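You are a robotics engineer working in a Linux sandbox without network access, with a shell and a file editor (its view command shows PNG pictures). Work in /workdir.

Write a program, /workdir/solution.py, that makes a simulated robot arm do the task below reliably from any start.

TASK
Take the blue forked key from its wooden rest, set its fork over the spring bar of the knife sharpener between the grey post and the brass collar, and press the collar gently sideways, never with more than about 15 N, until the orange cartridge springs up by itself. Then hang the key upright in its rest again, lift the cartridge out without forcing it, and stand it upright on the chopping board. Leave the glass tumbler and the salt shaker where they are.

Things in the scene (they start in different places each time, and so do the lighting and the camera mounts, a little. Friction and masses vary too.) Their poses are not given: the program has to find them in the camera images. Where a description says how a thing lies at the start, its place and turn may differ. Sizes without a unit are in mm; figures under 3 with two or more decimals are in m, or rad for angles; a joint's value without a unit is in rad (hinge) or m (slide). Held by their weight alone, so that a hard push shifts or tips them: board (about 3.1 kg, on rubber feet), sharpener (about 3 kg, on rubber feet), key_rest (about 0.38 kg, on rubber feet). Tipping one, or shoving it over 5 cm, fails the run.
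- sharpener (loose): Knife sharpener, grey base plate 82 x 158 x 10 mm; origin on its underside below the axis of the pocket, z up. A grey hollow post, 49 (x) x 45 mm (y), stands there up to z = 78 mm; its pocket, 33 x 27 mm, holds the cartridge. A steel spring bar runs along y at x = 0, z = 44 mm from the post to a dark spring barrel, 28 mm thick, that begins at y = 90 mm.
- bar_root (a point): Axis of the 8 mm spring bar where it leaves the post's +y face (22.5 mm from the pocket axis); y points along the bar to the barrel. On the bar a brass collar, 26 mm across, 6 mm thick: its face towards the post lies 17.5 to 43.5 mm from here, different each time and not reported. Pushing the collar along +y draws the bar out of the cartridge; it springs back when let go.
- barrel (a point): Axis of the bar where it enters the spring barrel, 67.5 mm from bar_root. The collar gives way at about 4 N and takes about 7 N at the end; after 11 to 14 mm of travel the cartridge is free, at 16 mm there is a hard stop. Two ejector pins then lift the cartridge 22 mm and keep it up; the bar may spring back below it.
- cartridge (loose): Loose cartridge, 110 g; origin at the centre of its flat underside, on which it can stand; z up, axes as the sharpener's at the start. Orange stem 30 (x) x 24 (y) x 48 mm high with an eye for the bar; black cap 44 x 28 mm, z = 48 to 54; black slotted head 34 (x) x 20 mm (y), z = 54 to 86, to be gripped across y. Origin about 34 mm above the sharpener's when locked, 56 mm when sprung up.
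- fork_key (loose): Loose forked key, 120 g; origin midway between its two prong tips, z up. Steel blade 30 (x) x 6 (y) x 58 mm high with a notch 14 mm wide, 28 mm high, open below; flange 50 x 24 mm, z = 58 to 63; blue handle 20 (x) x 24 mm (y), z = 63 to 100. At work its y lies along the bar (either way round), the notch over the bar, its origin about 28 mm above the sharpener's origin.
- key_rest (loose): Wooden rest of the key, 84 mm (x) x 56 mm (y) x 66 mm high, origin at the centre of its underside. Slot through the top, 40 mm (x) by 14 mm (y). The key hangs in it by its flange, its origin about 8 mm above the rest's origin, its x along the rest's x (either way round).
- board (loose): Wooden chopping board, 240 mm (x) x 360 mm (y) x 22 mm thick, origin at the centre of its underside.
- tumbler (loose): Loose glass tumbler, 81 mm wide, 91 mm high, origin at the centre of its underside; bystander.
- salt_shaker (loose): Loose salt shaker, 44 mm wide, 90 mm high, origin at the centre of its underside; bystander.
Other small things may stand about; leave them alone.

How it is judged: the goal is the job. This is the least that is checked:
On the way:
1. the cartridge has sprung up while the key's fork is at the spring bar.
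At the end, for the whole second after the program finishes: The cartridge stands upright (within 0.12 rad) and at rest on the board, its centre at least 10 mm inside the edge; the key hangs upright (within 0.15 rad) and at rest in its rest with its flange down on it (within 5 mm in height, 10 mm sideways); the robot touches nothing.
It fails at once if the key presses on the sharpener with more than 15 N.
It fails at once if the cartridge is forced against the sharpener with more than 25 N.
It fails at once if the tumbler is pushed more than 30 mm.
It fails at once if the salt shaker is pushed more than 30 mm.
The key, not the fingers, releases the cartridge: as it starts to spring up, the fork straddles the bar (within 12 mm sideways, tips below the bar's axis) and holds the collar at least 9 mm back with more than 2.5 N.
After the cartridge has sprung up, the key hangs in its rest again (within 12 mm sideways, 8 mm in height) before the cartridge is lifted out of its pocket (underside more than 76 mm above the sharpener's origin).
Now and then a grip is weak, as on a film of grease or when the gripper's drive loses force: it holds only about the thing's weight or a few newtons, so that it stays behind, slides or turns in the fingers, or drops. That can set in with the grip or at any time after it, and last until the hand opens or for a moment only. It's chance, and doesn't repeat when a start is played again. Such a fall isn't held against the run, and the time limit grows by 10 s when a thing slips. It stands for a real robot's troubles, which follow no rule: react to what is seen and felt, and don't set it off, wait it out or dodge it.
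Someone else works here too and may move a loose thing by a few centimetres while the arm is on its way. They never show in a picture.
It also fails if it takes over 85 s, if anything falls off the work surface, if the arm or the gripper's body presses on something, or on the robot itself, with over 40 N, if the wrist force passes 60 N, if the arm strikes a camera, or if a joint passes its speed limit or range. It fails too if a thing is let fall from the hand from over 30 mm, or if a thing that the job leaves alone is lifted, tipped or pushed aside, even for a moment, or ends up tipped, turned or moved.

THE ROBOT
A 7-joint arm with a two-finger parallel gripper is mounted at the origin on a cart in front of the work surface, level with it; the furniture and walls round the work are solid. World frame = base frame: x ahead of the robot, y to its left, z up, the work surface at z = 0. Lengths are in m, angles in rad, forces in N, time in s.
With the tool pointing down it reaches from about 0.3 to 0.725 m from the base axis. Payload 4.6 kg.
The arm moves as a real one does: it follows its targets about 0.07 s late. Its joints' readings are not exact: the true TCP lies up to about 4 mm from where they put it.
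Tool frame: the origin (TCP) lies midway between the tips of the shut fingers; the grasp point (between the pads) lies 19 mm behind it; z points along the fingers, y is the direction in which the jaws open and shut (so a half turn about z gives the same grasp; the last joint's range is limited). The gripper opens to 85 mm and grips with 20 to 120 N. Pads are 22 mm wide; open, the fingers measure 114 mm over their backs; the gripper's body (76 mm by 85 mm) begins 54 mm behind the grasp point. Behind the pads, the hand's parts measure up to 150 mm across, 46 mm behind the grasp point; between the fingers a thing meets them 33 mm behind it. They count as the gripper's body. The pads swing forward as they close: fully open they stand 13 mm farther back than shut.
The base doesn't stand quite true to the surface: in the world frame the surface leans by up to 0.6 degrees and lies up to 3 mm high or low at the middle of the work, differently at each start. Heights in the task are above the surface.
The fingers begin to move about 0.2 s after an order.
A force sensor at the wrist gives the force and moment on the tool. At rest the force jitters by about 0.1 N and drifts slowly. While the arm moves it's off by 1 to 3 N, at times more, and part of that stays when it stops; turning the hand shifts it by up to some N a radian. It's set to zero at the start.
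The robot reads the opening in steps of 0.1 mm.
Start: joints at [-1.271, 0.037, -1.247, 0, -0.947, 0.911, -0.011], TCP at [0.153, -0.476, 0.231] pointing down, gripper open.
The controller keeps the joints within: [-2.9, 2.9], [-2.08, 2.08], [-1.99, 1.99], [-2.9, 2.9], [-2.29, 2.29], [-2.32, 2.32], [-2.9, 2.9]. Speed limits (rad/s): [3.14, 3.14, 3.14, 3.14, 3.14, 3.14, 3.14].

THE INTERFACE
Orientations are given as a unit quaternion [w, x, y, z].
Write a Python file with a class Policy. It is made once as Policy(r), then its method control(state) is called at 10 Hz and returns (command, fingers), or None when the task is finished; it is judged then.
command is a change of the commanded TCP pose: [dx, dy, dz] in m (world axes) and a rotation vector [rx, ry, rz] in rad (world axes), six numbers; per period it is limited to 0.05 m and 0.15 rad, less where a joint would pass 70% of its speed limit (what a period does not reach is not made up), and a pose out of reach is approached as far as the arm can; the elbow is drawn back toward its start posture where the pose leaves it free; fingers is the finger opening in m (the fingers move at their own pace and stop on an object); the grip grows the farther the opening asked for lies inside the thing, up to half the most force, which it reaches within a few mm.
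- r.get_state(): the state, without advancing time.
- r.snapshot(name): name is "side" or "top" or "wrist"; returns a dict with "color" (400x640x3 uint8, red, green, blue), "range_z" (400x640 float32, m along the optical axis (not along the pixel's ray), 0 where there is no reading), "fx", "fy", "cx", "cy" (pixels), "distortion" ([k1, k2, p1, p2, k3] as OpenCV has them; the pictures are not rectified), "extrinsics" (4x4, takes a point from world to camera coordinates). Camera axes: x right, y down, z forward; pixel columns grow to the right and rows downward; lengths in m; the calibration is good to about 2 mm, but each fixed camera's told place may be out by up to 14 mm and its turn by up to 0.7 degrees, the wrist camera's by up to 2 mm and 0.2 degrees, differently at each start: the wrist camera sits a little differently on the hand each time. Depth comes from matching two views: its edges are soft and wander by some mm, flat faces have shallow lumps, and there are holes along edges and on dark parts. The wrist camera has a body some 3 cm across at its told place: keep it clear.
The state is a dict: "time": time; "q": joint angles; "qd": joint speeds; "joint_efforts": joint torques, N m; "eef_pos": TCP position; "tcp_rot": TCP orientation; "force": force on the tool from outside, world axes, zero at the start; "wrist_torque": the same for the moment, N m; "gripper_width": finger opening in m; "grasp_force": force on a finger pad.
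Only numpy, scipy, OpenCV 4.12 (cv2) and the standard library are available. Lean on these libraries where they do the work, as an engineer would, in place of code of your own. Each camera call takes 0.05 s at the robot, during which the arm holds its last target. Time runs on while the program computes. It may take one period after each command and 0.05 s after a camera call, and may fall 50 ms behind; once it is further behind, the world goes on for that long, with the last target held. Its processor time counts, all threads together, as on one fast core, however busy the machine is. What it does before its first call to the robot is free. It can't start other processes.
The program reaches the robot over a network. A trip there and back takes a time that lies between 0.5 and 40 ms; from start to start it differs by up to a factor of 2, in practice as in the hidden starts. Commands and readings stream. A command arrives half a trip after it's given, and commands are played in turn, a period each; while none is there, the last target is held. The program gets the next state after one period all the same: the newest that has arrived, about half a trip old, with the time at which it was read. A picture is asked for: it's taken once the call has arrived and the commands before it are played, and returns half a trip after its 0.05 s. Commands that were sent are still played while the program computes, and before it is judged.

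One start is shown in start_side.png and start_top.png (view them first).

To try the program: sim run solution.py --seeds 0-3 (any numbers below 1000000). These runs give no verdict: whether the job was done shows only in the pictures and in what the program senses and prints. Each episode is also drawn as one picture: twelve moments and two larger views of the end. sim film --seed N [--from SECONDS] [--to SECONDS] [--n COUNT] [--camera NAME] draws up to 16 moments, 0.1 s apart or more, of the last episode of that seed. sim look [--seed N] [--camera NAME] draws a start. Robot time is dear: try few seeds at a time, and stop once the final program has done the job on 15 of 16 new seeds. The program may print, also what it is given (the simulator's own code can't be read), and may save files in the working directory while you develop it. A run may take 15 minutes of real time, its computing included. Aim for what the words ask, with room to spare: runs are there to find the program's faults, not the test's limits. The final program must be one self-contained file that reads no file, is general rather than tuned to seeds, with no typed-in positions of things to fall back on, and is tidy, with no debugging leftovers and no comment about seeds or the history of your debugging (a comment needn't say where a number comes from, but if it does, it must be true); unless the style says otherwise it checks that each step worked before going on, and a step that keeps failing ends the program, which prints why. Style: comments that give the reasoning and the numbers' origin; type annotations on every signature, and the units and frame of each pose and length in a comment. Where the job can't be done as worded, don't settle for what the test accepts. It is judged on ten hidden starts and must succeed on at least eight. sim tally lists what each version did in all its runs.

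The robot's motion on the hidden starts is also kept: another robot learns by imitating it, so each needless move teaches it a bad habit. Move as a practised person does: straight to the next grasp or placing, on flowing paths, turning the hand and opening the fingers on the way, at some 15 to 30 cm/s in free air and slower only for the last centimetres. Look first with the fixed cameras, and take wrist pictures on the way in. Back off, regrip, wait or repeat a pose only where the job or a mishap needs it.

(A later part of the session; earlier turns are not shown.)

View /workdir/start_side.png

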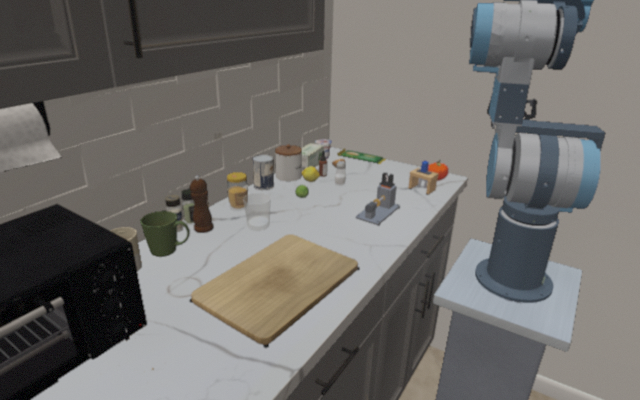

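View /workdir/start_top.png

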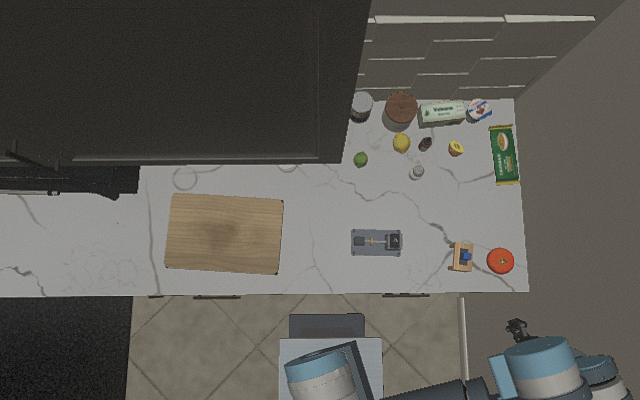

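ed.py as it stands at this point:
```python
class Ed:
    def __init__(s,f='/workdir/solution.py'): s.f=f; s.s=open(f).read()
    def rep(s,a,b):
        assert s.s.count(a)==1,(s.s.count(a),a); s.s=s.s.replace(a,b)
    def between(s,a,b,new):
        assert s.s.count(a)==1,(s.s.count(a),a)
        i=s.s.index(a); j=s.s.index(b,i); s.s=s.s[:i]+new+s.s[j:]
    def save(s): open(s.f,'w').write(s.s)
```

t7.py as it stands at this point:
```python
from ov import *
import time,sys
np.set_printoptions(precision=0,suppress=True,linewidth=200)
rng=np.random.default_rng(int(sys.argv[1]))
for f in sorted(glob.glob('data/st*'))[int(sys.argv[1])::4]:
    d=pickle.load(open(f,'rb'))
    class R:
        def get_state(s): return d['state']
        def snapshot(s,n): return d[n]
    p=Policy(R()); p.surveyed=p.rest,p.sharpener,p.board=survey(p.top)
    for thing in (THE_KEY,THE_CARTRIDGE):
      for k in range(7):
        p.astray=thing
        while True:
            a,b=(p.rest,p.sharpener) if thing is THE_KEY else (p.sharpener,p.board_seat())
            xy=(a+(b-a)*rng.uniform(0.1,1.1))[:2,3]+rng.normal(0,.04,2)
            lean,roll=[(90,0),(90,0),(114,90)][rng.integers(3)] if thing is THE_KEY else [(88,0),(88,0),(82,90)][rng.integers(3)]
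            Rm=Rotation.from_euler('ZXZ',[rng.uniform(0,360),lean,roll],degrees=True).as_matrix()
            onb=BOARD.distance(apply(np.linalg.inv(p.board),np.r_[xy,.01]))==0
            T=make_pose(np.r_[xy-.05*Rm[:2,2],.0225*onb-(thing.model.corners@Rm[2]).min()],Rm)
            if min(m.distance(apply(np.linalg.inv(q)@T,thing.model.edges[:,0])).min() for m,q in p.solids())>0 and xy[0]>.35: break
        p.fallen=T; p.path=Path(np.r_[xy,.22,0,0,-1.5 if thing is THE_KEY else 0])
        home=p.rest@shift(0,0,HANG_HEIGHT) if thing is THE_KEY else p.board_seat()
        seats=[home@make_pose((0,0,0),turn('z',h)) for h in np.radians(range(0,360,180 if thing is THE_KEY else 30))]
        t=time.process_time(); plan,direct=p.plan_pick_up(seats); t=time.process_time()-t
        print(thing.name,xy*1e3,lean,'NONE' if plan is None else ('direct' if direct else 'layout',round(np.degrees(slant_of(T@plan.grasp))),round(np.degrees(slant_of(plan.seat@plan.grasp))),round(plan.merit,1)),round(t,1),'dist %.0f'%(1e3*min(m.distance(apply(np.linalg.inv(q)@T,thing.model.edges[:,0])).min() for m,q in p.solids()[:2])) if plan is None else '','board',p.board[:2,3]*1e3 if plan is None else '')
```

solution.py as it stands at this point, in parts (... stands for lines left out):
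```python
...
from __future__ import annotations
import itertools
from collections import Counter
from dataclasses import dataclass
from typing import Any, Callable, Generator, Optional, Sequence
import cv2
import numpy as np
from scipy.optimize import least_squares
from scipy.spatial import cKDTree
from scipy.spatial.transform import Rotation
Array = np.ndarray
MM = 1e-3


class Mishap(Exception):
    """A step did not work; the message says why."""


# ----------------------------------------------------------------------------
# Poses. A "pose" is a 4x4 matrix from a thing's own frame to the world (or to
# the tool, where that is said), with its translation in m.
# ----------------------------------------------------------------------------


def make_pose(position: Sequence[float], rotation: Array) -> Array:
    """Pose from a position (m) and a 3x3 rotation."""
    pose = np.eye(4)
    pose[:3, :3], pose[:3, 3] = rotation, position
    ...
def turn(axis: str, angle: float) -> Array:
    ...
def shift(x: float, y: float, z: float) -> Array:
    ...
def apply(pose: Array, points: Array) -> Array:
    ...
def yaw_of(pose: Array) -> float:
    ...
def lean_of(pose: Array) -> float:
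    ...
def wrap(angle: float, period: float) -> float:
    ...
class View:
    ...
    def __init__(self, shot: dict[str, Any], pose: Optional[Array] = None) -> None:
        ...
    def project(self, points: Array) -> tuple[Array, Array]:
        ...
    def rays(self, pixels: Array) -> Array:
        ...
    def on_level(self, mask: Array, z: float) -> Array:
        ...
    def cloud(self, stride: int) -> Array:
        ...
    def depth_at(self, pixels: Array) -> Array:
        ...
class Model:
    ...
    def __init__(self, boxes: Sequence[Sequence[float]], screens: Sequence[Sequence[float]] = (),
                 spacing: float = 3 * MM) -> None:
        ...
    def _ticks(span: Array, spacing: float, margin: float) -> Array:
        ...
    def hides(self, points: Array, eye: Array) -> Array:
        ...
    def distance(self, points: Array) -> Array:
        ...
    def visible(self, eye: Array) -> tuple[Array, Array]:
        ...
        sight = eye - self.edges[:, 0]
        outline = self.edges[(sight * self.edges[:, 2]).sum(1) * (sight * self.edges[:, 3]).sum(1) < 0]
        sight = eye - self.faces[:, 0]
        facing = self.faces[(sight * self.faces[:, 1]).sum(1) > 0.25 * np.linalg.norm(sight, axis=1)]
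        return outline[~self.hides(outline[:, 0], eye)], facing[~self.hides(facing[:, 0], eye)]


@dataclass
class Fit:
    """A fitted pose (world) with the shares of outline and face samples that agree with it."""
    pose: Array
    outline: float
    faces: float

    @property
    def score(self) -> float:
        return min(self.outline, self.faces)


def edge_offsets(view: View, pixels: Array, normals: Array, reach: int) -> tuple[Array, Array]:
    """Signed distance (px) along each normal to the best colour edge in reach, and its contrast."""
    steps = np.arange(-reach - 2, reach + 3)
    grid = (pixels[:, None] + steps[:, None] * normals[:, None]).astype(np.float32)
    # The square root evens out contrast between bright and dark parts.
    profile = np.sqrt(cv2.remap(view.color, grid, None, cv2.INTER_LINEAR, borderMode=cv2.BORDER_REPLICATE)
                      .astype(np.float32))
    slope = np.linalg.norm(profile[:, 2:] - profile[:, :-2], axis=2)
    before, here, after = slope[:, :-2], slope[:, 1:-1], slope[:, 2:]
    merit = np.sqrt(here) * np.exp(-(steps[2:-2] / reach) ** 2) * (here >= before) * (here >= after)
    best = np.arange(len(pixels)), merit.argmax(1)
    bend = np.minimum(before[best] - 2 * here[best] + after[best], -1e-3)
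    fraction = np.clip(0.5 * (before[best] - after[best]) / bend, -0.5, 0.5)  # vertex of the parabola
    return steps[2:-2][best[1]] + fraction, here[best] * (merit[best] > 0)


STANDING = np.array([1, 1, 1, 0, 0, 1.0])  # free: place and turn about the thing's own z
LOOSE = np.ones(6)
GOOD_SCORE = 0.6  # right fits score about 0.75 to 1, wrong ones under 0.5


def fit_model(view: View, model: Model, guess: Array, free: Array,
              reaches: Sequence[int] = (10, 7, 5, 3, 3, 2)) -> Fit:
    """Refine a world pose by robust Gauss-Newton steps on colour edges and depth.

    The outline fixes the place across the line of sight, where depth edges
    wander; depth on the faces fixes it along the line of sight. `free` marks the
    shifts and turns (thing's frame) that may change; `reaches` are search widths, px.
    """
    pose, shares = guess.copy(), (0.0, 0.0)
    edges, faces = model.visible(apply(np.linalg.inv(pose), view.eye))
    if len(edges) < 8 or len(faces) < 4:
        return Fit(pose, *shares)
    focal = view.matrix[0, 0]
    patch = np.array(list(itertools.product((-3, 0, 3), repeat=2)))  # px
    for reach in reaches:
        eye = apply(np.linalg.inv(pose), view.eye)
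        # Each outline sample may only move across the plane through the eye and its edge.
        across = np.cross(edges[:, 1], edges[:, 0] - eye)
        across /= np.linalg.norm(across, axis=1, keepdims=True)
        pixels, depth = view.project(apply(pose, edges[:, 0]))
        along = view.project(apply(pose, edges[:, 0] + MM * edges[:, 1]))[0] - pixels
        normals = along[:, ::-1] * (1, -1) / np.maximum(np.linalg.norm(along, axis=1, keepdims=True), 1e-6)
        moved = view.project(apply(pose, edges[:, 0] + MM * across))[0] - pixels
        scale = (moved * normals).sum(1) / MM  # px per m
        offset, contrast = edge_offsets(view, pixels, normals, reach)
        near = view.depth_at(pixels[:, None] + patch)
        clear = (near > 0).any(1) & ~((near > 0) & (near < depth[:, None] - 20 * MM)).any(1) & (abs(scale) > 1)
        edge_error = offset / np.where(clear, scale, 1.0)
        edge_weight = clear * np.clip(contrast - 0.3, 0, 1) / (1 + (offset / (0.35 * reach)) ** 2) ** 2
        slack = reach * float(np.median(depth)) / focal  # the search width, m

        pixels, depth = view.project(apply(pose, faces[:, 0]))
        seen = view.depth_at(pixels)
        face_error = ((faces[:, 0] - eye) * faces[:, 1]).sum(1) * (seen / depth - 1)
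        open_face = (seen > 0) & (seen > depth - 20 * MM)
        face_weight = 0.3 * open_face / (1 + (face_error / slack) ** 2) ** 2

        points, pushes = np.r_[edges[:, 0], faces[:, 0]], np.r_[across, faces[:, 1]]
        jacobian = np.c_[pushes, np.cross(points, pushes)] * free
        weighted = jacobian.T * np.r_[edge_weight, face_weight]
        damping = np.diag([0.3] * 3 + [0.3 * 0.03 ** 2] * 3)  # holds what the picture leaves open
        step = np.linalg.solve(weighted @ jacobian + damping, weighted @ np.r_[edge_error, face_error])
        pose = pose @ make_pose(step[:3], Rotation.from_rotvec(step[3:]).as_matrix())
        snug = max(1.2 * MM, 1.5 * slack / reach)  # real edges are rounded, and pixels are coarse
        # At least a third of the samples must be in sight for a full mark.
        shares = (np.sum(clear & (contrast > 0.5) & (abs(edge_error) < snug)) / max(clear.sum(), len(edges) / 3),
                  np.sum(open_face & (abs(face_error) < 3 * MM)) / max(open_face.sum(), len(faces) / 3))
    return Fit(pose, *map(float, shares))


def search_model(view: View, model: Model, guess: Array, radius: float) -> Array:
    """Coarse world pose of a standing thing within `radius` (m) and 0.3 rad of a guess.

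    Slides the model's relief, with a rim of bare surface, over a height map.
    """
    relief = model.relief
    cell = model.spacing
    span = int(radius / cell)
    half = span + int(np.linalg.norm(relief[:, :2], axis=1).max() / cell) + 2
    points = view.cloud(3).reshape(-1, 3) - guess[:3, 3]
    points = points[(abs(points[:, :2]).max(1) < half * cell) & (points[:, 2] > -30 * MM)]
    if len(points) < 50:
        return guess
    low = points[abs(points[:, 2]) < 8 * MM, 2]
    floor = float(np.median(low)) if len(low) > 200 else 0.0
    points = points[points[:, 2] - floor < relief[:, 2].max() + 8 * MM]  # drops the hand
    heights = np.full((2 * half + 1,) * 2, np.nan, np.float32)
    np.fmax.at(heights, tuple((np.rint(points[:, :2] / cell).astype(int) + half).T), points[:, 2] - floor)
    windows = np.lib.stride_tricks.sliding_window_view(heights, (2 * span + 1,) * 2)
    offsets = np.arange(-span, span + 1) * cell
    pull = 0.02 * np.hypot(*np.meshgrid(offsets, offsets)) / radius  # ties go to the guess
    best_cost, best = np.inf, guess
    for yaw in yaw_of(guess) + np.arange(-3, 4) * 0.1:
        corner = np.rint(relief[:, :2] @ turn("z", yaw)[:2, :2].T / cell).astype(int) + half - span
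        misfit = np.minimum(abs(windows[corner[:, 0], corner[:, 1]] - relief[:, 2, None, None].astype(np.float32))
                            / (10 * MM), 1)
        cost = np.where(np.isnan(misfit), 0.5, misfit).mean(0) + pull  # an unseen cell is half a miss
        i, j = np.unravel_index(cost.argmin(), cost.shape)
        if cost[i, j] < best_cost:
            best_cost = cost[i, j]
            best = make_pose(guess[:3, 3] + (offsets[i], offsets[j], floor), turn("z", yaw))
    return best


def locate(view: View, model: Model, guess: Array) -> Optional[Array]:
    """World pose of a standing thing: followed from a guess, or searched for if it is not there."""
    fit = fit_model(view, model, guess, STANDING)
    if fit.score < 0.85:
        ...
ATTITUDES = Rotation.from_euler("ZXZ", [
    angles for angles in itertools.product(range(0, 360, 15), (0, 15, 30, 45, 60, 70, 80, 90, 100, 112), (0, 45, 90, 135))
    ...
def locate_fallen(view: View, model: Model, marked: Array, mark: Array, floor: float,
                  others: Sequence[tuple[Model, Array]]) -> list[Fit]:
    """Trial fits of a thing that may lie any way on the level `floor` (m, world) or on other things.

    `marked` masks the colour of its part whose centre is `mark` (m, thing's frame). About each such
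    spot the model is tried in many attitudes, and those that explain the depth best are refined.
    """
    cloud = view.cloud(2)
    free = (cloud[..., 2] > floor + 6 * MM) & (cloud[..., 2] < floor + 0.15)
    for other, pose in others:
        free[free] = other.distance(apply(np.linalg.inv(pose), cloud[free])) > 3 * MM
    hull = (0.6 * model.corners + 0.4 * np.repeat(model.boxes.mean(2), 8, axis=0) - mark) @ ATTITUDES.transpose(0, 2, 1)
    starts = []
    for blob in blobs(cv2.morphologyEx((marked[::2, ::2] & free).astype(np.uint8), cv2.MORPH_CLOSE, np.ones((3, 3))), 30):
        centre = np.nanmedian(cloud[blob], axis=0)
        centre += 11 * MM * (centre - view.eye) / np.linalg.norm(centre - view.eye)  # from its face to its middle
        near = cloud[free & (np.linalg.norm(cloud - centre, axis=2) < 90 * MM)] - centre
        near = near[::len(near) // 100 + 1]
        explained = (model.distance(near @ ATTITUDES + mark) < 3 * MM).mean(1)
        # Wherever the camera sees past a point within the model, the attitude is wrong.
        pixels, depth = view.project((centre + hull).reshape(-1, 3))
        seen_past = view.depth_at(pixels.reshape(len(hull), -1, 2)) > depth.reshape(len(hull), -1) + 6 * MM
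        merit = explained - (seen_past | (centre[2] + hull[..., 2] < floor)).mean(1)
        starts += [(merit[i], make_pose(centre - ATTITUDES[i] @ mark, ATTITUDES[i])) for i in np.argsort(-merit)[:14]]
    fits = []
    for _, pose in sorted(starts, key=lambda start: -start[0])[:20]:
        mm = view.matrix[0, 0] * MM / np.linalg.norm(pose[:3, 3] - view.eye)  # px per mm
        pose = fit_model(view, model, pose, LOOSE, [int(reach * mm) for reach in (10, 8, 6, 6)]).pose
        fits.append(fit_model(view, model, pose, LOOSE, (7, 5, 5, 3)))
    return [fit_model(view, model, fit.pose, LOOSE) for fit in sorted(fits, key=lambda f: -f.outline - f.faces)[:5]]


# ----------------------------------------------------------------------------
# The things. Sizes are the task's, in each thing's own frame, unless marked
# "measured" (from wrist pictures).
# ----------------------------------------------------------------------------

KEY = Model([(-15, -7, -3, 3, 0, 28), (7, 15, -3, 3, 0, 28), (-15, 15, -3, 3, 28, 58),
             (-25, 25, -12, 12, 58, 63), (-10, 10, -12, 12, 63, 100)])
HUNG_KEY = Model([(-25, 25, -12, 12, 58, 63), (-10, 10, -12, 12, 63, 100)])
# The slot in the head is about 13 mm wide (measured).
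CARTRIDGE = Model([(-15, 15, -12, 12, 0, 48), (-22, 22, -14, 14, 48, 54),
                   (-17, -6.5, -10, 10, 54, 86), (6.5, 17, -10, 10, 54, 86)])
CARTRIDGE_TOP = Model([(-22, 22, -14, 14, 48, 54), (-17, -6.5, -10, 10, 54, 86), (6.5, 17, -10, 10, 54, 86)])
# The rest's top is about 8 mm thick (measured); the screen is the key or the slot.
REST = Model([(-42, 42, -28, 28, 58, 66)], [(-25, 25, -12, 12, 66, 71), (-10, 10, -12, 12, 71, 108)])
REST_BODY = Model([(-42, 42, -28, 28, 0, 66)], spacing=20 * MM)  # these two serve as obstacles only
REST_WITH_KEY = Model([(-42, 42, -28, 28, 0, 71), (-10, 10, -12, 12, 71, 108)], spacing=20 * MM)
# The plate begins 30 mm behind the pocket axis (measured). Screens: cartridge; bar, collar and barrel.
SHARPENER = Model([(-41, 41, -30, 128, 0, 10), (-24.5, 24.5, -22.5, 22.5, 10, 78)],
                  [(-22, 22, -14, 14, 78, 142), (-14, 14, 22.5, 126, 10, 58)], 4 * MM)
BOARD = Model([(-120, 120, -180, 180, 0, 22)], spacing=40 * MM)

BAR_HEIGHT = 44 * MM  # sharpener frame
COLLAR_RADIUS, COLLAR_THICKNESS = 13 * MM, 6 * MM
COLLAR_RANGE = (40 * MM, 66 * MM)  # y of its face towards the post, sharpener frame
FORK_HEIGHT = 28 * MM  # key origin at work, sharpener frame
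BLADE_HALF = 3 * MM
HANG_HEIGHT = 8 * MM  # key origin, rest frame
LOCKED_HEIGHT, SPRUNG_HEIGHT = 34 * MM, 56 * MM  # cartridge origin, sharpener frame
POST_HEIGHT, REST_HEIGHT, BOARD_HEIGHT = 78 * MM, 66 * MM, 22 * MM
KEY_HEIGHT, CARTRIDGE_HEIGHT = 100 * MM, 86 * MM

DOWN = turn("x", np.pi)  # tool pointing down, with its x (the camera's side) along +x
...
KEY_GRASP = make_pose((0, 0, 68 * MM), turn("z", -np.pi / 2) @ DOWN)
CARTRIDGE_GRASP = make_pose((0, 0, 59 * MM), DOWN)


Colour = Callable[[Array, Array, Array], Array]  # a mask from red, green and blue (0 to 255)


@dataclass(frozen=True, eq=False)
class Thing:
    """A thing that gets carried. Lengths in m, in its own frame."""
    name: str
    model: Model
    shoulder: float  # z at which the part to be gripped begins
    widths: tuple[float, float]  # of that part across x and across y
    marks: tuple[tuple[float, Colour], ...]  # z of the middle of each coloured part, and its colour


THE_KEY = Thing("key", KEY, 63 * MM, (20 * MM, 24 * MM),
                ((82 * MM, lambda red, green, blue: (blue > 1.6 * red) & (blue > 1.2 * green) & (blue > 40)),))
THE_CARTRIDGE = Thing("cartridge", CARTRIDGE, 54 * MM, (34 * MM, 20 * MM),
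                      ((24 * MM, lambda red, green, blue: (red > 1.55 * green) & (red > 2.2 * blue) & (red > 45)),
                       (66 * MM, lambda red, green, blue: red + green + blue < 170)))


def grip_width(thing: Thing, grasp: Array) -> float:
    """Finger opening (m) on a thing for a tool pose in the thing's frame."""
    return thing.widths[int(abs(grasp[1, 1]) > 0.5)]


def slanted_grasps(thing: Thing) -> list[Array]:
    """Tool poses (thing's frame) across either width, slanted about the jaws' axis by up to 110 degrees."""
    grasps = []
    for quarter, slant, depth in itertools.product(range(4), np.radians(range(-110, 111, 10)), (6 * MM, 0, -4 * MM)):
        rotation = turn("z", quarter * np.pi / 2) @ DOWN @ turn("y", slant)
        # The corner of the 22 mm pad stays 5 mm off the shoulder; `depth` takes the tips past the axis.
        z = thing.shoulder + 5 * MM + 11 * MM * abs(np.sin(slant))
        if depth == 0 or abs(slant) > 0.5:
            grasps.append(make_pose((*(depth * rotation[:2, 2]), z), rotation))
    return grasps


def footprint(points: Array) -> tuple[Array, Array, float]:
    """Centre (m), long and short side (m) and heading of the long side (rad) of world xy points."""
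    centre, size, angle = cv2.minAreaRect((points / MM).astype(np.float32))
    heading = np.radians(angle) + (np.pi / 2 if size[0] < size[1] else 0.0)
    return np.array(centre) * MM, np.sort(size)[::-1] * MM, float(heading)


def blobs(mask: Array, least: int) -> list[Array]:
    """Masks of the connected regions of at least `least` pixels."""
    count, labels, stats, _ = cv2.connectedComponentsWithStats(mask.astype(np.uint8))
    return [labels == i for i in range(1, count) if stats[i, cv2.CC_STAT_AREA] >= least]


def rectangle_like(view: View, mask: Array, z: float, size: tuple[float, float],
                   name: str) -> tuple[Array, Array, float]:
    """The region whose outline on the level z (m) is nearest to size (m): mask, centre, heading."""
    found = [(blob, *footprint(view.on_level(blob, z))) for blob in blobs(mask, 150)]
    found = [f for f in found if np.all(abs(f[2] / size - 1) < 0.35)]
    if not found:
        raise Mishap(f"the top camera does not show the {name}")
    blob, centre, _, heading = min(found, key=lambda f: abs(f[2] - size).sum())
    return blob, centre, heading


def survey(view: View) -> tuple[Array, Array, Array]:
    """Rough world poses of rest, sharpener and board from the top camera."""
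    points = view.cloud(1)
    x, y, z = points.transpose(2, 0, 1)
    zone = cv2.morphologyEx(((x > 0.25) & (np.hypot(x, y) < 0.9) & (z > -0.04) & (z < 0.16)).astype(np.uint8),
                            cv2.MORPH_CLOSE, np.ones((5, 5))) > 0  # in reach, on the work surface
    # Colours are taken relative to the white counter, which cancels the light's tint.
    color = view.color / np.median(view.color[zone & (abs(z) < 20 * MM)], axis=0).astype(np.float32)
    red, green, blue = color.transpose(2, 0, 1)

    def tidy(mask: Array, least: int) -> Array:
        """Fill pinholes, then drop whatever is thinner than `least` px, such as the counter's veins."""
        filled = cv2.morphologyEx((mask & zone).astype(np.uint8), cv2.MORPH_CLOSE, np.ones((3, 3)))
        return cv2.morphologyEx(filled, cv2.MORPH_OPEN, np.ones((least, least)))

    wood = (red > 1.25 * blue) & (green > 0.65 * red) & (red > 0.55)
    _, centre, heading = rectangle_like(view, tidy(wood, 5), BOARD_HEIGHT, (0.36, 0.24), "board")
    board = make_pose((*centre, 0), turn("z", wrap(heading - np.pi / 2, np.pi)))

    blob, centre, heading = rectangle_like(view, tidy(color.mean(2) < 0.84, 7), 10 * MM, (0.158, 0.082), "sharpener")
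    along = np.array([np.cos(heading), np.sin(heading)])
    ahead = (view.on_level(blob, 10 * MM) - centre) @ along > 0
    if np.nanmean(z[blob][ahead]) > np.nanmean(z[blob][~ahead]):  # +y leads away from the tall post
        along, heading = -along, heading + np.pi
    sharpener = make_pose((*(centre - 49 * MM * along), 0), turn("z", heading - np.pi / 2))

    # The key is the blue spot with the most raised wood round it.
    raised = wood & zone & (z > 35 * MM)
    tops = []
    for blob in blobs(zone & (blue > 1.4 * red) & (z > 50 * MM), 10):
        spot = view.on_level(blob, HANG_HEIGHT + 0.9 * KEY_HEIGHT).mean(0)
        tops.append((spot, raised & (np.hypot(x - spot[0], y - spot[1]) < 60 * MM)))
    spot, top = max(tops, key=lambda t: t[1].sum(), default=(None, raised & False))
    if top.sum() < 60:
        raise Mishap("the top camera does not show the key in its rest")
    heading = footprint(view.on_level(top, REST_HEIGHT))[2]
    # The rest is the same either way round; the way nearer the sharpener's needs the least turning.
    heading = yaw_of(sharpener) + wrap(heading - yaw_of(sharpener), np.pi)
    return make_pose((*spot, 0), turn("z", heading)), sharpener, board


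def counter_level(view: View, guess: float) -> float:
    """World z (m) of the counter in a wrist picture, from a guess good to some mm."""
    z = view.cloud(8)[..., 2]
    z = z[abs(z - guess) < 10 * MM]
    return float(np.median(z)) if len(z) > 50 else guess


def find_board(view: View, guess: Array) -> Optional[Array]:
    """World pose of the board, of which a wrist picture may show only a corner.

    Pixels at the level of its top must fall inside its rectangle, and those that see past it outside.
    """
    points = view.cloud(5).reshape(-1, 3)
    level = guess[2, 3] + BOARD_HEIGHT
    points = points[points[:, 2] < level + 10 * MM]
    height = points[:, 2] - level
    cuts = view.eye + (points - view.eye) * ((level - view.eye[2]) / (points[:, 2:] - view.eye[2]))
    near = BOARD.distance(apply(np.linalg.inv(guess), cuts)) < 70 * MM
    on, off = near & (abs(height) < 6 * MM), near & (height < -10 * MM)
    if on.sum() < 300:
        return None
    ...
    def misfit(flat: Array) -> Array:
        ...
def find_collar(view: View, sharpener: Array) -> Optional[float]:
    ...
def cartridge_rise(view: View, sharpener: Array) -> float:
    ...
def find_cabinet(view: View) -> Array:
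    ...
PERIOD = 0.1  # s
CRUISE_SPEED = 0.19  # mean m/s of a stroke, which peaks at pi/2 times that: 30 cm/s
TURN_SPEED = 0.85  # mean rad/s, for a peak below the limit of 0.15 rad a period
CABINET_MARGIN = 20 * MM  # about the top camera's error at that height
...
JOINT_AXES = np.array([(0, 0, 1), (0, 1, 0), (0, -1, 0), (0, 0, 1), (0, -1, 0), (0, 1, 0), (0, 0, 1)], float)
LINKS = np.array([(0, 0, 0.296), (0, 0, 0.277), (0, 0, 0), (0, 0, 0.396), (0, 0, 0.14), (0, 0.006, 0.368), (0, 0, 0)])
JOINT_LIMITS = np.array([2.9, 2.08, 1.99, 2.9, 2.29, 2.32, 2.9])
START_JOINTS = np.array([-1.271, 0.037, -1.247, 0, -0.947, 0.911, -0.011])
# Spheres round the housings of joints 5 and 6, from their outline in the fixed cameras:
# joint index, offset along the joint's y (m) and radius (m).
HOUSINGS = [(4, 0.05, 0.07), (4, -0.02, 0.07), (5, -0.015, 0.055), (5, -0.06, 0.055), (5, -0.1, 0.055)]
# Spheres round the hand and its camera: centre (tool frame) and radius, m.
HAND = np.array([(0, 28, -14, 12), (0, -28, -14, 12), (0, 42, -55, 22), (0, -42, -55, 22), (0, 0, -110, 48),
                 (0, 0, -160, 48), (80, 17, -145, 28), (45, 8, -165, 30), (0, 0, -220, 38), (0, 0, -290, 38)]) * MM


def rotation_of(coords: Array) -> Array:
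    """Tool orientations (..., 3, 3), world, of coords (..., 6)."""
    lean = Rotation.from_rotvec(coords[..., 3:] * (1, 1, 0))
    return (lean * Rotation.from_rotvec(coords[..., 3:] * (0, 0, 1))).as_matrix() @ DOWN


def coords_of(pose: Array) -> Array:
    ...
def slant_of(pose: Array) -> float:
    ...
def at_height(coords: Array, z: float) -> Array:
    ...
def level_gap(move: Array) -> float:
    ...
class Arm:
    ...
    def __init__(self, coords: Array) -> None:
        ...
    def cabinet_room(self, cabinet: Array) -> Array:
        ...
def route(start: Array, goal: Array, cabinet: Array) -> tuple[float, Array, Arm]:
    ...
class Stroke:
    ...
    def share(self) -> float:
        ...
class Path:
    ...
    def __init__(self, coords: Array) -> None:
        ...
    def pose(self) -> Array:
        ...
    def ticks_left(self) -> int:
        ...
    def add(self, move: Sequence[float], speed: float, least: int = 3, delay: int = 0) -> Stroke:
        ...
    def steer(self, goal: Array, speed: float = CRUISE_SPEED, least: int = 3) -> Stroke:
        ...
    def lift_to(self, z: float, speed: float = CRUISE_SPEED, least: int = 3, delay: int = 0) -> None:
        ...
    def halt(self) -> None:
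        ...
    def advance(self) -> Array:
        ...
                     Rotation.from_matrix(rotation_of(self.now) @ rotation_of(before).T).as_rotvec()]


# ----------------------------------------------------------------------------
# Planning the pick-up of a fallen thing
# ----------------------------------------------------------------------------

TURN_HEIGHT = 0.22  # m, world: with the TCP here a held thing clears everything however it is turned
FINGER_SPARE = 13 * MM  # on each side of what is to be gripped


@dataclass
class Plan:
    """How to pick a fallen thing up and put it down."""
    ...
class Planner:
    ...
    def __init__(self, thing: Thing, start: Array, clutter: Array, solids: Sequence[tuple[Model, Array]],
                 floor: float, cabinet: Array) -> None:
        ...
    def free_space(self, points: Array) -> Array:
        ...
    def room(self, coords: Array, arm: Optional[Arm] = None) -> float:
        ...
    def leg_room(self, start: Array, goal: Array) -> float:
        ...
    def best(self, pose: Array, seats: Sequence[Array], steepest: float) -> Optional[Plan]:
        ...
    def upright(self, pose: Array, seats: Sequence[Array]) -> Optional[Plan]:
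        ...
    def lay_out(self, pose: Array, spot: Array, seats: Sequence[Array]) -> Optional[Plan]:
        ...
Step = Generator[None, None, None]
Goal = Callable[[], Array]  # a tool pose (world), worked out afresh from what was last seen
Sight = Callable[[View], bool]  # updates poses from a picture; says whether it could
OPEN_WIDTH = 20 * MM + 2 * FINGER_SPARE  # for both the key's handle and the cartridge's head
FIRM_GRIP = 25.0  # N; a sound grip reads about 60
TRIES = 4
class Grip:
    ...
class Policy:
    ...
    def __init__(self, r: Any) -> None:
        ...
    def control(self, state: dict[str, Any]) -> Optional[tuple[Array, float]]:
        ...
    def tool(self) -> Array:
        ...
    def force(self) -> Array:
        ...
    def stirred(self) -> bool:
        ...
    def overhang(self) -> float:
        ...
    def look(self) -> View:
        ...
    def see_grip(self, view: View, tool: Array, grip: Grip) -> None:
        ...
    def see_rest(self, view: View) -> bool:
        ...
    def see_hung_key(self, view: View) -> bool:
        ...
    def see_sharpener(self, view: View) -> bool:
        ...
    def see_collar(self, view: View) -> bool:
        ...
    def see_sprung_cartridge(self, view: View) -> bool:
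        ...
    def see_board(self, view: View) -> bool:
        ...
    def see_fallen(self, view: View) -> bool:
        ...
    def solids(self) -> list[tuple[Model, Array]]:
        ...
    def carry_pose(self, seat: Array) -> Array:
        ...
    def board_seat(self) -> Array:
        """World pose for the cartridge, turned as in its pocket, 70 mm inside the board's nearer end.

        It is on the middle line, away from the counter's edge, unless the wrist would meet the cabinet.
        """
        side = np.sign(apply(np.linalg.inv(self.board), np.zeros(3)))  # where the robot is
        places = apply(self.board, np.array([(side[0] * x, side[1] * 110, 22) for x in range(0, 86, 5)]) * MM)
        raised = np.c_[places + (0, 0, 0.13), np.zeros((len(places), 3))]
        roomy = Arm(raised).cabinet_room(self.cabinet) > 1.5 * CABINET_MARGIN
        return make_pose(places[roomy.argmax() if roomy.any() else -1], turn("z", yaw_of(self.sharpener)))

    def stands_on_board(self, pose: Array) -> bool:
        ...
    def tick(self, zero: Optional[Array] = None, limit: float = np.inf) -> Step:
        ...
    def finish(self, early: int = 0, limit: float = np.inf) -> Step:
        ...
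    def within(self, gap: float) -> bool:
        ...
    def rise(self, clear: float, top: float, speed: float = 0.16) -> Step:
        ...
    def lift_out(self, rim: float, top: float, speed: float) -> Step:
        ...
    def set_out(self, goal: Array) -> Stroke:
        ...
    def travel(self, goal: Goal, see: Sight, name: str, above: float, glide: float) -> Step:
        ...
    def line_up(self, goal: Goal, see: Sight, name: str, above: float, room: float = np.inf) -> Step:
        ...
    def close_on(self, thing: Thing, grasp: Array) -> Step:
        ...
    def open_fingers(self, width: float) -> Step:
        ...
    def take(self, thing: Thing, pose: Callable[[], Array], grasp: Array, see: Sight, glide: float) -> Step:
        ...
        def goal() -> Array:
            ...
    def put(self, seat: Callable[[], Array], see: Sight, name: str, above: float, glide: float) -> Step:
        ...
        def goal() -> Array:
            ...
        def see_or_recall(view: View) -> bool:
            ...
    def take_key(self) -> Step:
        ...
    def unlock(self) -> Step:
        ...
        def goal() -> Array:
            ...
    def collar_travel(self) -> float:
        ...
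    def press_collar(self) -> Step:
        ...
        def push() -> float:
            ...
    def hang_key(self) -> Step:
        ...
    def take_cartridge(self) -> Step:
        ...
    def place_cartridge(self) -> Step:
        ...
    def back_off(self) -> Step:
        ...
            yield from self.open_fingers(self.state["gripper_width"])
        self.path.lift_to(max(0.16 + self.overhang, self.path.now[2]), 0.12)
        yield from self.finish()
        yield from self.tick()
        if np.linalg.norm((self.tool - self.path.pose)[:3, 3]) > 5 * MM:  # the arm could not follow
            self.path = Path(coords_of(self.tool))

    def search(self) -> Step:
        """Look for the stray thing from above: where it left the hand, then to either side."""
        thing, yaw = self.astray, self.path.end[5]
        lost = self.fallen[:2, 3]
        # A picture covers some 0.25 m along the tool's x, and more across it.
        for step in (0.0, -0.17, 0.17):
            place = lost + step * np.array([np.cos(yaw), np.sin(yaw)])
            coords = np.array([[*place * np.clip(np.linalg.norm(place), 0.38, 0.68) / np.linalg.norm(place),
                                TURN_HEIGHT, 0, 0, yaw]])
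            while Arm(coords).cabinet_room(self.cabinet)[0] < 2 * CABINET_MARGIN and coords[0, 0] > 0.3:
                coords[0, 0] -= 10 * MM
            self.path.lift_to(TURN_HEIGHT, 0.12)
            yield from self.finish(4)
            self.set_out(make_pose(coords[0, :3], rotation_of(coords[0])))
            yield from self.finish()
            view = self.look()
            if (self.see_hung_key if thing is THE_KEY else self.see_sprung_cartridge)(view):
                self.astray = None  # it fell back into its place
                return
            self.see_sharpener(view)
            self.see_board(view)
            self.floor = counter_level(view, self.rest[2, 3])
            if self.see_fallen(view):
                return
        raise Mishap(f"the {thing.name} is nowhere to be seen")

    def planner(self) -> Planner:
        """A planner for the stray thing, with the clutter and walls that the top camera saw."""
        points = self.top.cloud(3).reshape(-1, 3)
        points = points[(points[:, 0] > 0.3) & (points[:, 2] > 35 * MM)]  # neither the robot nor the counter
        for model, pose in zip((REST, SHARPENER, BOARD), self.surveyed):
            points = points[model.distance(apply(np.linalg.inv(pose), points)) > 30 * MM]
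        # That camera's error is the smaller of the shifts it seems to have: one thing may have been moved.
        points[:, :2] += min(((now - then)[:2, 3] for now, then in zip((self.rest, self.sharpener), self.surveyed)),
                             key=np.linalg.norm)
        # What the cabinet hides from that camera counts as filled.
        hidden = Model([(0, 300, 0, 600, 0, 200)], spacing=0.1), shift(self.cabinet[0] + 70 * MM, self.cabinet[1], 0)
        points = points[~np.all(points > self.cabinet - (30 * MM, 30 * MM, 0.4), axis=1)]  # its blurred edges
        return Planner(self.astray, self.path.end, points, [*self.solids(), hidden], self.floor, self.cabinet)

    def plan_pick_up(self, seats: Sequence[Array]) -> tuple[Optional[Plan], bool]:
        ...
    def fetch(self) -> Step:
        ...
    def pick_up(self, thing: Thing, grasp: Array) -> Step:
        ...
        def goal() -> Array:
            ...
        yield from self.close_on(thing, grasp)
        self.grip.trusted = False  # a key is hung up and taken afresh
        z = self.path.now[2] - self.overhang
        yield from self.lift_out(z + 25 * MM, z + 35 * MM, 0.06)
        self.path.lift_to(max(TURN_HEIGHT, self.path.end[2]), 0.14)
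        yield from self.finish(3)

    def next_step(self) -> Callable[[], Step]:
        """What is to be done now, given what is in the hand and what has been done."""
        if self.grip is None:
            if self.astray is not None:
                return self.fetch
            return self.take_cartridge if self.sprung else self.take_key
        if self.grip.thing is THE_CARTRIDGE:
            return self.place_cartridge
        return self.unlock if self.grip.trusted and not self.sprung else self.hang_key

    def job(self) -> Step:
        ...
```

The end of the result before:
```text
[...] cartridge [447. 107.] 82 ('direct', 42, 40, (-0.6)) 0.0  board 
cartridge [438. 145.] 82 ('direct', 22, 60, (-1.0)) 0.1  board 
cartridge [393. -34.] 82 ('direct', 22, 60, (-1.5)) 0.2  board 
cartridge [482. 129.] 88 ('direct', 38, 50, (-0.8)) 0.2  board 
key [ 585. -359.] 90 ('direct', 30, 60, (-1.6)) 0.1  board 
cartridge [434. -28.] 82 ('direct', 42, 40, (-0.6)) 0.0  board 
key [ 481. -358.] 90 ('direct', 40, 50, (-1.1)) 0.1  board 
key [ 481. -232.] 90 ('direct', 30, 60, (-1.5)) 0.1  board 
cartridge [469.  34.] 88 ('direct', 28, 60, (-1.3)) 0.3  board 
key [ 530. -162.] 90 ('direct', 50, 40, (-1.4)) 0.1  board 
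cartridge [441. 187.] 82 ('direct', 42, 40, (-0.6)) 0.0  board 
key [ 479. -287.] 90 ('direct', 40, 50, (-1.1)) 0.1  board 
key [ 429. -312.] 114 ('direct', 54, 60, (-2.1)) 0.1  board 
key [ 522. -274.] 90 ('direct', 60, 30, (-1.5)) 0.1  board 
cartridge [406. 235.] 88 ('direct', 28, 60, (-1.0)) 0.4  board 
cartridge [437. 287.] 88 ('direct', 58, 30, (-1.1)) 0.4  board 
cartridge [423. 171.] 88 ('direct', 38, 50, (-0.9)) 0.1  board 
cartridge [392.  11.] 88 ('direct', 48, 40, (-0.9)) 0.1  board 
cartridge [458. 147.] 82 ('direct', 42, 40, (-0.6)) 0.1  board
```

```bash
cd /workdir; python3 - <<'E'
from ed import Ed
e=Ed()
e.between("# Spheres round the hand and its camera","def rotation_of",'''# Spheres round the hand, from the knuckles back, and its camera: centre (tool frame) and radius, m.
HAND = np.array([(0, 42, -55, 22), (0, -42, -55, 22), (0, 0, -110, 48), (0, 0, -160, 48), (80, 17, -145, 28),
                 (45, 8, -165, 30), (0, 0, -220, 38), (0, 0, -290, 38)]) * MM


''')
e.between("@dataclass\nclass Plan:","# ----------------------------------------------------------------------------\n# The job.",'''@dataclass
class Plan:
    """How to pick a fallen thing up and put it down."""
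    merit: float
    grasp: Array  # tool pose, thing's frame
    spare: float  # m on each side that the fingers open wider than the thing
    seat: Array  # where the thing is put, world pose


def on_edge(thing: Thing, pose: Array) -> bool:
    """Whether it is the key, lying on the narrow side of its flange with its tips in the air."""
    return thing is THE_KEY and abs(pose[2, 0]) > 0.7 and lean_of(pose) > 1.7


class Planner:
    """Weighs grasps by the room that hand and wrist have on the whole way."""

    def __init__(self, thing: Thing, start: Array, clutter: Array, solids: Sequence[tuple[Model, Array]],
                 floor: float, cabinet: Array) -> None:
        """Start coords; clutter points, solids' poses, the counter's level and the cabinet's corner (world, m)."""
        self.thing, self.start, self.floor, self.cabinet = thing, start, floor, cabinet
        self.clutter = cKDTree(clutter)
        self.solids = [(model, np.linalg.inv(pose)) for model, pose in solids]
        self.grasps = slanted_grasps(thing)

    def free_space(self, points: Array) -> Array:
        """Distance (m) from world points (..., 3) to the nearest obstacle."""
        return np.min([points[..., 2] - self.floor, self.clutter.query(points, distance_upper_bound=0.1)[0],
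                       *(model.distance(apply(inverse, points)) for model, inverse in self.solids)], axis=0)

    def finger_spare(self, pick: Array, width: float) -> Optional[float]:
        """How much wider (m a side) than `width` (m) the fingers can open at a tool pose (world), if at all."""
        for spare in (FINGER_SPARE, 6 * MM):
            inner = width / 2 + spare
            # Corners of the pads, 8 mm thick, and of the fingers behind them, 15 mm thick.
            corners = [(x, side * y, z) for x in (-11 * MM, 11 * MM) for side in (-1, 1) for y, z in
                       ((width / 2, 0), (inner + 8 * MM, 0), (inner + 15 * MM, -20 * MM), (inner + 15 * MM, -38 * MM))]
            if self.free_space(apply(pick, np.array(corners))).min() > 2.5 * MM:
                return spare
        return None

    def room(self, coords: Array, arm: Optional[Arm] = None) -> float:
        """Least margin (m) of hand and wrist over coords (n, 6); 0.1 rad of joint play counts as 10 mm."""
        hand = coords[:, None, :3] + HAND[:, :3] @ rotation_of(coords).transpose(0, 2, 1)
        room = (self.free_space(hand) - HAND[:, 3]).min()
        if room > 0:
            arm = arm or Arm(coords)
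            room = min(room, (self.free_space(arm.centres) - arm.radii).min(), 0.1 * arm.play.min() - 3 * MM,
                       arm.cabinet_room(self.cabinet).min() - 8 * MM)
        return float(room)

    def leg_room(self, start: Array, goal: Array) -> float:
        """Least margin (m) from start coords, over at the turning height and down to goal coords."""
        above = at_height(goal, TURN_HEIGHT)
        room = self.room(np.linspace(above, goal, 7))
        if room > 0:
            room = min(room, self.room(*route(at_height(start, TURN_HEIGHT), above, self.cabinet)[1:]))
        return room

    def best(self, pose: Array, seats: Sequence[Array], steepest: float, margin: float = 0.0) -> Optional[Plan]:
        """Best way to take the thing from a world pose to one of the seats (world poses).

        The hand slants at most `steepest` (rad) and keeps `margin` (m) of room.
        """
        options = []
        for index, grasp in enumerate(self.grasps):
            pick = pose @ grasp
            if slant_of(pick) > steepest or abs(pick[2, 1]) > 0.6:
                continue
            puts = [(seat, coords_of(seat @ grasp)) for seat in seats if slant_of(seat @ grasp) < steepest]
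            spare = self.finger_spare(pick, grip_width(self.thing, grasp)) if puts else None
            if spare is None:
                continue
            there = coords_of(pick)
            depth = grasp[:2, 3] @ grasp[:2, 2]  # a deeper grip holds better
            blind = max(0.0, grasp[2, 0] - 0.5)  # with the camera high up, the hand hides the seat
            for seat, put in puts:
                turning = abs(there[5] - self.start[5]) + abs(put[5] - there[5])
                merit = 30 * (depth + spare) - blind - there[3:5] @ there[3:5] - put[3:5] @ put[3:5] - 0.08 * turning
                options.append((Plan(merit, grasp, spare, seat), index, there, put))
        best, pick_room = None, {}
        for plan, index, there, put in sorted(options, key=lambda option: -option[0].merit):
            if best is not None and plan.merit + 0.3 < best.merit:
                break
            if index not in pick_room:
                pick_room[index] = self.leg_room(self.start, there)
            room = min(pick_room[index], self.leg_room(there, put)) if pick_room[index] > margin else 0.0
            plan.merit += 0.3 * min(room / (15 * MM), 1.0)
            if room > margin and (best is None or plan.merit > best.merit):
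                best = plan
        return best

    def upright(self, pose: Array, seats: Sequence[Array], margin: float = 0.0) -> Optional[Plan]:
        """From a world pose straight to a seat: the turn from lying to upright is shared between both ends."""
        return self.best(pose, seats, np.radians(63), margin)

    def lay_out(self, pose: Array, spot: Array, seats: Sequence[Array]) -> Optional[Plan]:
        """From a world pose to lying likewise at a spot (world, m), headed so that `upright` can follow."""
        def lying(rotation: Array) -> Array:
            low = (self.thing.model.corners @ rotation[2]).min()
            return make_pose(np.r_[spot[:2] - self.thing.shoulder * rotation[:2, 2], spot[2] - low], rotation)

        # The hand slants most freely sideways, so the thing should lie about square to the robot's reach.
        for aside, side in itertools.product((0, 0.35, -0.35, 0.7, -0.7), (1, -1)):
            heading = np.arctan2(spot[1], spot[0]) + side * np.pi / 2 + aside
            seat = lying(turn("z", heading - np.arctan2(pose[1, 2], pose[0, 2])) @ pose[:3, :3])
            plan = self.best(pose, [seat], np.radians(45))
            if on_edge(self.thing, pose):  # it will be tipped onto its flat side
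                seat = lying(turn("z", heading + np.pi / 2) @ turn("x", np.pi / 2))
            if plan is not None and self.upright(seat, seats, 4 * MM) is not None:
                return plan
        return None


''')
e.between("    def planner(self)","    def next_step(",'''    def clutter(self, view: View) -> Array:
        """World points (m) of the walls and of the things to be left alone, from the top camera and a wrist picture."""
        far = self.top.cloud(3).reshape(-1, 3)
        far = far[(far[:, 0] > 0.3) & (far[:, 2] > 35 * MM)]  # neither the robot nor the counter
        far = far[~np.all(far > self.cabinet - (30 * MM, 30 * MM, 0.4), axis=1)]  # nor the cabinet's blurred edges
        for model, pose in zip((REST_WITH_KEY, SHARPENER, BOARD), self.surveyed):
            far = far[model.distance(apply(np.linalg.inv(pose), far)) > 30 * MM]
        # That camera's error is the smaller of the shifts it seems to have: one thing may have been moved.
        far[:, :2] += min(((now - then)[:2, 3] for now, then in zip((self.rest, self.sharpener), self.surveyed)),
                          key=np.linalg.norm)
        near = view.cloud(4).reshape(-1, 3)
        near = near[(near[:, 2] > self.floor + 8 * MM) & (near[:, 2] < 0.1)]
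        # Soft depth edges smear points along the line of sight, so only level patches are kept.
        near = near[cKDTree(near).query_ball_point(near, 7 * MM, return_length=True) > 6]
        for model, pose in (*self.solids(), (self.astray.model, self.fallen)):
            near = near[model.distance(apply(np.linalg.inv(pose), near)) > 20 * MM]
        return np.r_[far, near]

    def free_spots(self, planner: Planner) -> list[Array]:
        """World places (m) on the counter or the board with room to lay the stray thing down, nearest first."""
        x, _, z = self.top.cloud(6).reshape(-1, 3).T
        edge = np.percentile(x[(x > 0.25) & (abs(z) < 20 * MM)], 1)  # the counter's front edge
        places = np.array(list(itertools.product(edge + np.arange(0.11, 0.28, 0.04), np.arange(-0.4, 0.41, 0.05),
                                                 (self.floor, self.board[2, 3] + BOARD_HEIGHT))))
        disc = np.array([(r * np.cos(a), r * np.sin(a), 0) for r in (0.03, 0.06, 0.085) for a in np.arange(0, 6.2, 0.4)])
        clear = planner.free_space(places[:, None] + disc + (0, 0, 10 * MM)).min(1) > 7 * MM
        borne = planner.free_space(places[:, None] + 0.7 * disc).max(1) < 4 * MM
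        roomy = Arm(np.c_[places[:, :2], np.tile((TURN_HEIGHT, 0, 0, 0), (len(places), 1))]).cabinet_room(self.cabinet)
        places = places[clear & borne & (roomy > CABINET_MARGIN)]
        spots: list[Array] = []
        for place in places[np.argsort(np.linalg.norm(places - self.fallen[:3, 3], axis=1))]:
            if all(np.linalg.norm(place - spot) > 70 * MM for spot in spots):
                spots.append(place)
        return spots[:5]

    def plan_pick_up(self, view: View, seats: Sequence[Array]) -> tuple[Optional[Plan], bool]:
        """A plan for the stray thing, and whether it leads straight to one of the seats (world poses)."""
        hidden = HIDDEN, shift(self.cabinet[0] + 70 * MM, self.cabinet[1], 0)
        planner = Planner(self.astray, self.path.end, self.clutter(view), [*self.solids(), hidden], self.floor,
                          self.cabinet)
        plan = planner.upright(self.fallen, seats)
        if plan is not None:
            return plan, True
        # It points a way in which the hand cannot slant, so it is first laid down again, turned.
        for spot in self.free_spots(planner):
            plan = plan or planner.lay_out(self.fallen, spot, seats)
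        return plan, False

    def fetch(self) -> Step:
        """Find the stray thing and pick it up so that it can be put in its place."""
        thing = self.astray
        view = yield from self.search()
        if self.astray is None:
            return
        if thing is THE_CARTRIDGE and self.stands_on_board(self.fallen):
            self.astray, self.placed = None, True
            return
        home = self.rest @ shift(0, 0, HANG_HEIGHT) if thing is THE_KEY else self.board_seat()
        seats = [home @ make_pose((0, 0, 0), turn("z", heading))
                 for heading in np.radians(range(0, 360, 180 if thing is THE_KEY else 30))]
        plan, direct = self.plan_pick_up(view, seats)
        if plan is None:
            raise Mishap(f"the hand has no room to pick up the {thing.name}")
        yield from self.pick_up(thing, plan)
        if direct:
            self.grip.heading = yaw_of(np.linalg.inv(home) @ plan.seat)
            return
        yield from self.put(lambda: plan.seat, lambda _: True, "free spot", 20 * MM, 30 * MM)
        if on_edge(thing, plan.seat):
            yield from self.tip_over(plan.seat)

    def pick_up(self, thing: Thing, plan: Plan) -> Step:
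        """Grip the stray thing as planned and lift it to the turning height."""
        def goal() -> Array:
            return self.fallen @ plan.grasp

        self.fingers = grip_width(thing, plan.grasp) + 2 * plan.spare
        above = TURN_HEIGHT - goal()[2, 3]
        yield from self.travel(goal, self.see_fallen, thing.name, above, 0.0)
        yield from self.line_up(goal, self.see_fallen, thing.name, 45 * MM, 15 * MM)
        self.path.lift_to(goal()[2, 3] + 5 * MM, 0.06)
        yield from self.finish(0, 9.0)
        zero, z = self.force, goal()[2, 3]
        while self.path.now[2] > z and (self.force - zero)[2] < 3.0:  # the tips come close to the counter
            self.path.add((0, 0, -0.7 * MM), 1.0, 1)
            yield from self.tick()
        if (self.force - zero)[2] >= 3.0:
            self.path.add((0, 0, 2.5 * MM), 1.0, 2)
        yield from self.close_on(thing, plan.grasp)
        self.grip.trusted = False  # a key is hung up and taken afresh
        z = self.path.now[2] - self.overhang
        yield from self.lift_out(z + 25 * MM, z + 35 * MM, 0.06)
        self.path.lift_to(max(TURN_HEIGHT, self.path.end[2]), 0.14)
        yield from self.finish(3)

    def tip_over(self, key: Array) -> Step:
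        """With the open fingers still astride the key (world pose), push its flange over from edge to flat."""
        self.fingers = 70 * MM
        top = apply(key, np.array([np.sign(key[2, 0]) * 25, 0, 60]) * MM)
        # At this opening the tips stand some 8 mm back, so they reach 12 mm down the flange.
        self.path.add(top - (0, 0, 20 * MM) - self.path.end[:3], 0.06, 5)
        yield from self.finish(0, 9.0)
        across = self.path.pose[:3, 1] * (1, 1, 0)
        self.path.add(across * np.sign(across[0]) * 52 * MM, 0.06)  # away from the counter's edge
        yield from self.finish(0, 9.0)

''')
e.rep('''    def search(self) -> Step:
        """Look for the stray thing from above: where it left the hand, then to either side."""''','''    def search(self) -> Generator[None, None, View]:
        """Look for the stray thing from above, where it left the hand, then to either side; return that picture."""''')
e.rep('''# it fell back into its place
                return
''','''# it fell back into its place
                return view
''')
e.rep('''            if self.see_fallen(view):
                return
''','''            if self.see_fallen(view):
                return view
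''')
e.rep("REST_BODY = Model([(-42, 42, -28, 28, 0, 66)], spacing=20 * MM)  # these two serve as obstacles only\nREST_WITH_KEY = Model([(-42, 42, -28, 28, 0, 71), (-10, 10, -12, 12, 71, 108)], spacing=20 * MM)\n","")
e.rep("spacing=40 * MM)\n","""spacing=40 * MM)
# Obstacles only. The last is the counter that the cabinet hides from the top camera, taken as filled.
REST_BODY = Model([(-42, 42, -28, 28, 0, 66)], spacing=20 * MM)
REST_WITH_KEY = Model([(-42, 42, -28, 28, 0, 71), (-10, 10, -12, 12, 71, 108)], spacing=20 * MM)
HIDDEN = Model([(0, 300, 0, 600, 0, 200)], spacing=0.1)
""")
e.rep("> 1.5 * CABINET_MARGIN","> 2.5 * CABINET_MARGIN")
e.rep("TURN_HEIGHT = 0.22  # m, world: with the TCP here a held thing clears everything however it is turned","TURN_HEIGHT = 0.225  # m, world: with the TCP here a held thing clears the sharpener however it is turned")
e.save()
s=open('t7.py').read()
s=s.replace("p.path=Path(np.r_[xy,.22,0,0,-1.5 if thing is THE_KEY else 0])","c=np.array([np.r_[xy,.225,0,0,-1.5 if thing is THE_KEY else 0]])\n        while Arm(c).cabinet_room(p.cabinet)[0]<.04: c[0,0]-=.01\n        p.path=Path(c[0])").replace("plan_pick_up(seats)","plan_pick_up(View(d['wrist']),seats)")
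open('t7.py','w').write(s)
E
cat > t7.sh <<'E'
for i in 0 1 2 3; do OMP_NUM_THREADS=1 python3 t7.py $i > o$i.txt 2>&1 & done; wait; cat o?.txt | sed 's/np.float64//' > o.txt; grep -c direct o.txt; grep -c layout o.txt; grep -E "NONE|Error" o.txt; grep layout o.txt | awk '{printf "%s ", $(NF-1)}'
E
bash t7.sh
```

```text
23
77
cartridge [456.  46.] 88 NONE 0.9 dist 19 board [442. 258.]
cartridge [446.  79.] 88 NONE 0.3 dist 99 board [554. 295.]
key [ 563. -265.] 114 NONE 1.4 dist 33 board [431. 292.]
key [ 470. -383.] 114 NONE 0.7 dist 1 board [431. 292.]
key [ 539. -272.] 114 NONE 1.1 dist 6 board [438. 393.]
cartridge [532. -31.] 88 NONE 3.4 dist 7 board [438. 393.]
key [ 661. -262.] 90 NONE 1.7 dist 5 board [419. 318.]
key [ 528. -155.] 90 NONE 1.3 dist 11 board [419. 318.]
key [ 593. -271.] 114 NONE 0.7 dist 12 board [419. 318.]
key [ 474. -334.] 114 NONE 1.2 dist 25 board [419. 318.]
key [ 506. -192.] 90 NONE 0.5 dist 6 board [439. 431.]
key [ 511. -276.] 90 NONE 0.7 dist 11 board [439. 431.]
1.7 1.2 0.3 1.2 0.4 1.1 0.2 0.2 0.2 0.2 0.2 0.2 0.2 0.2 0.2 0.3 0.3 0.2 0.2 0.2 0.2 0.2 0.2 0.2 0.2 0.2 0.2 0.3 0.9 0.6 1.2 0.9 1.5 0.2 0.2 0.2 0.2 0.2 0.2 0.2 0.2 0.2 0.2 0.2 0.3 0.4 0.3 0.3 0.3 0.7 0.9 0.3 0.4 0.3 0.2 0.3 0.2 0.2 0.2 0.2 0.2 0.2 0.2 0.3 0.2 0.4 0.4 0.3 0.3 0.2 0.3 0.2 0.3 0.2 0.2 0.2 0.2
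```

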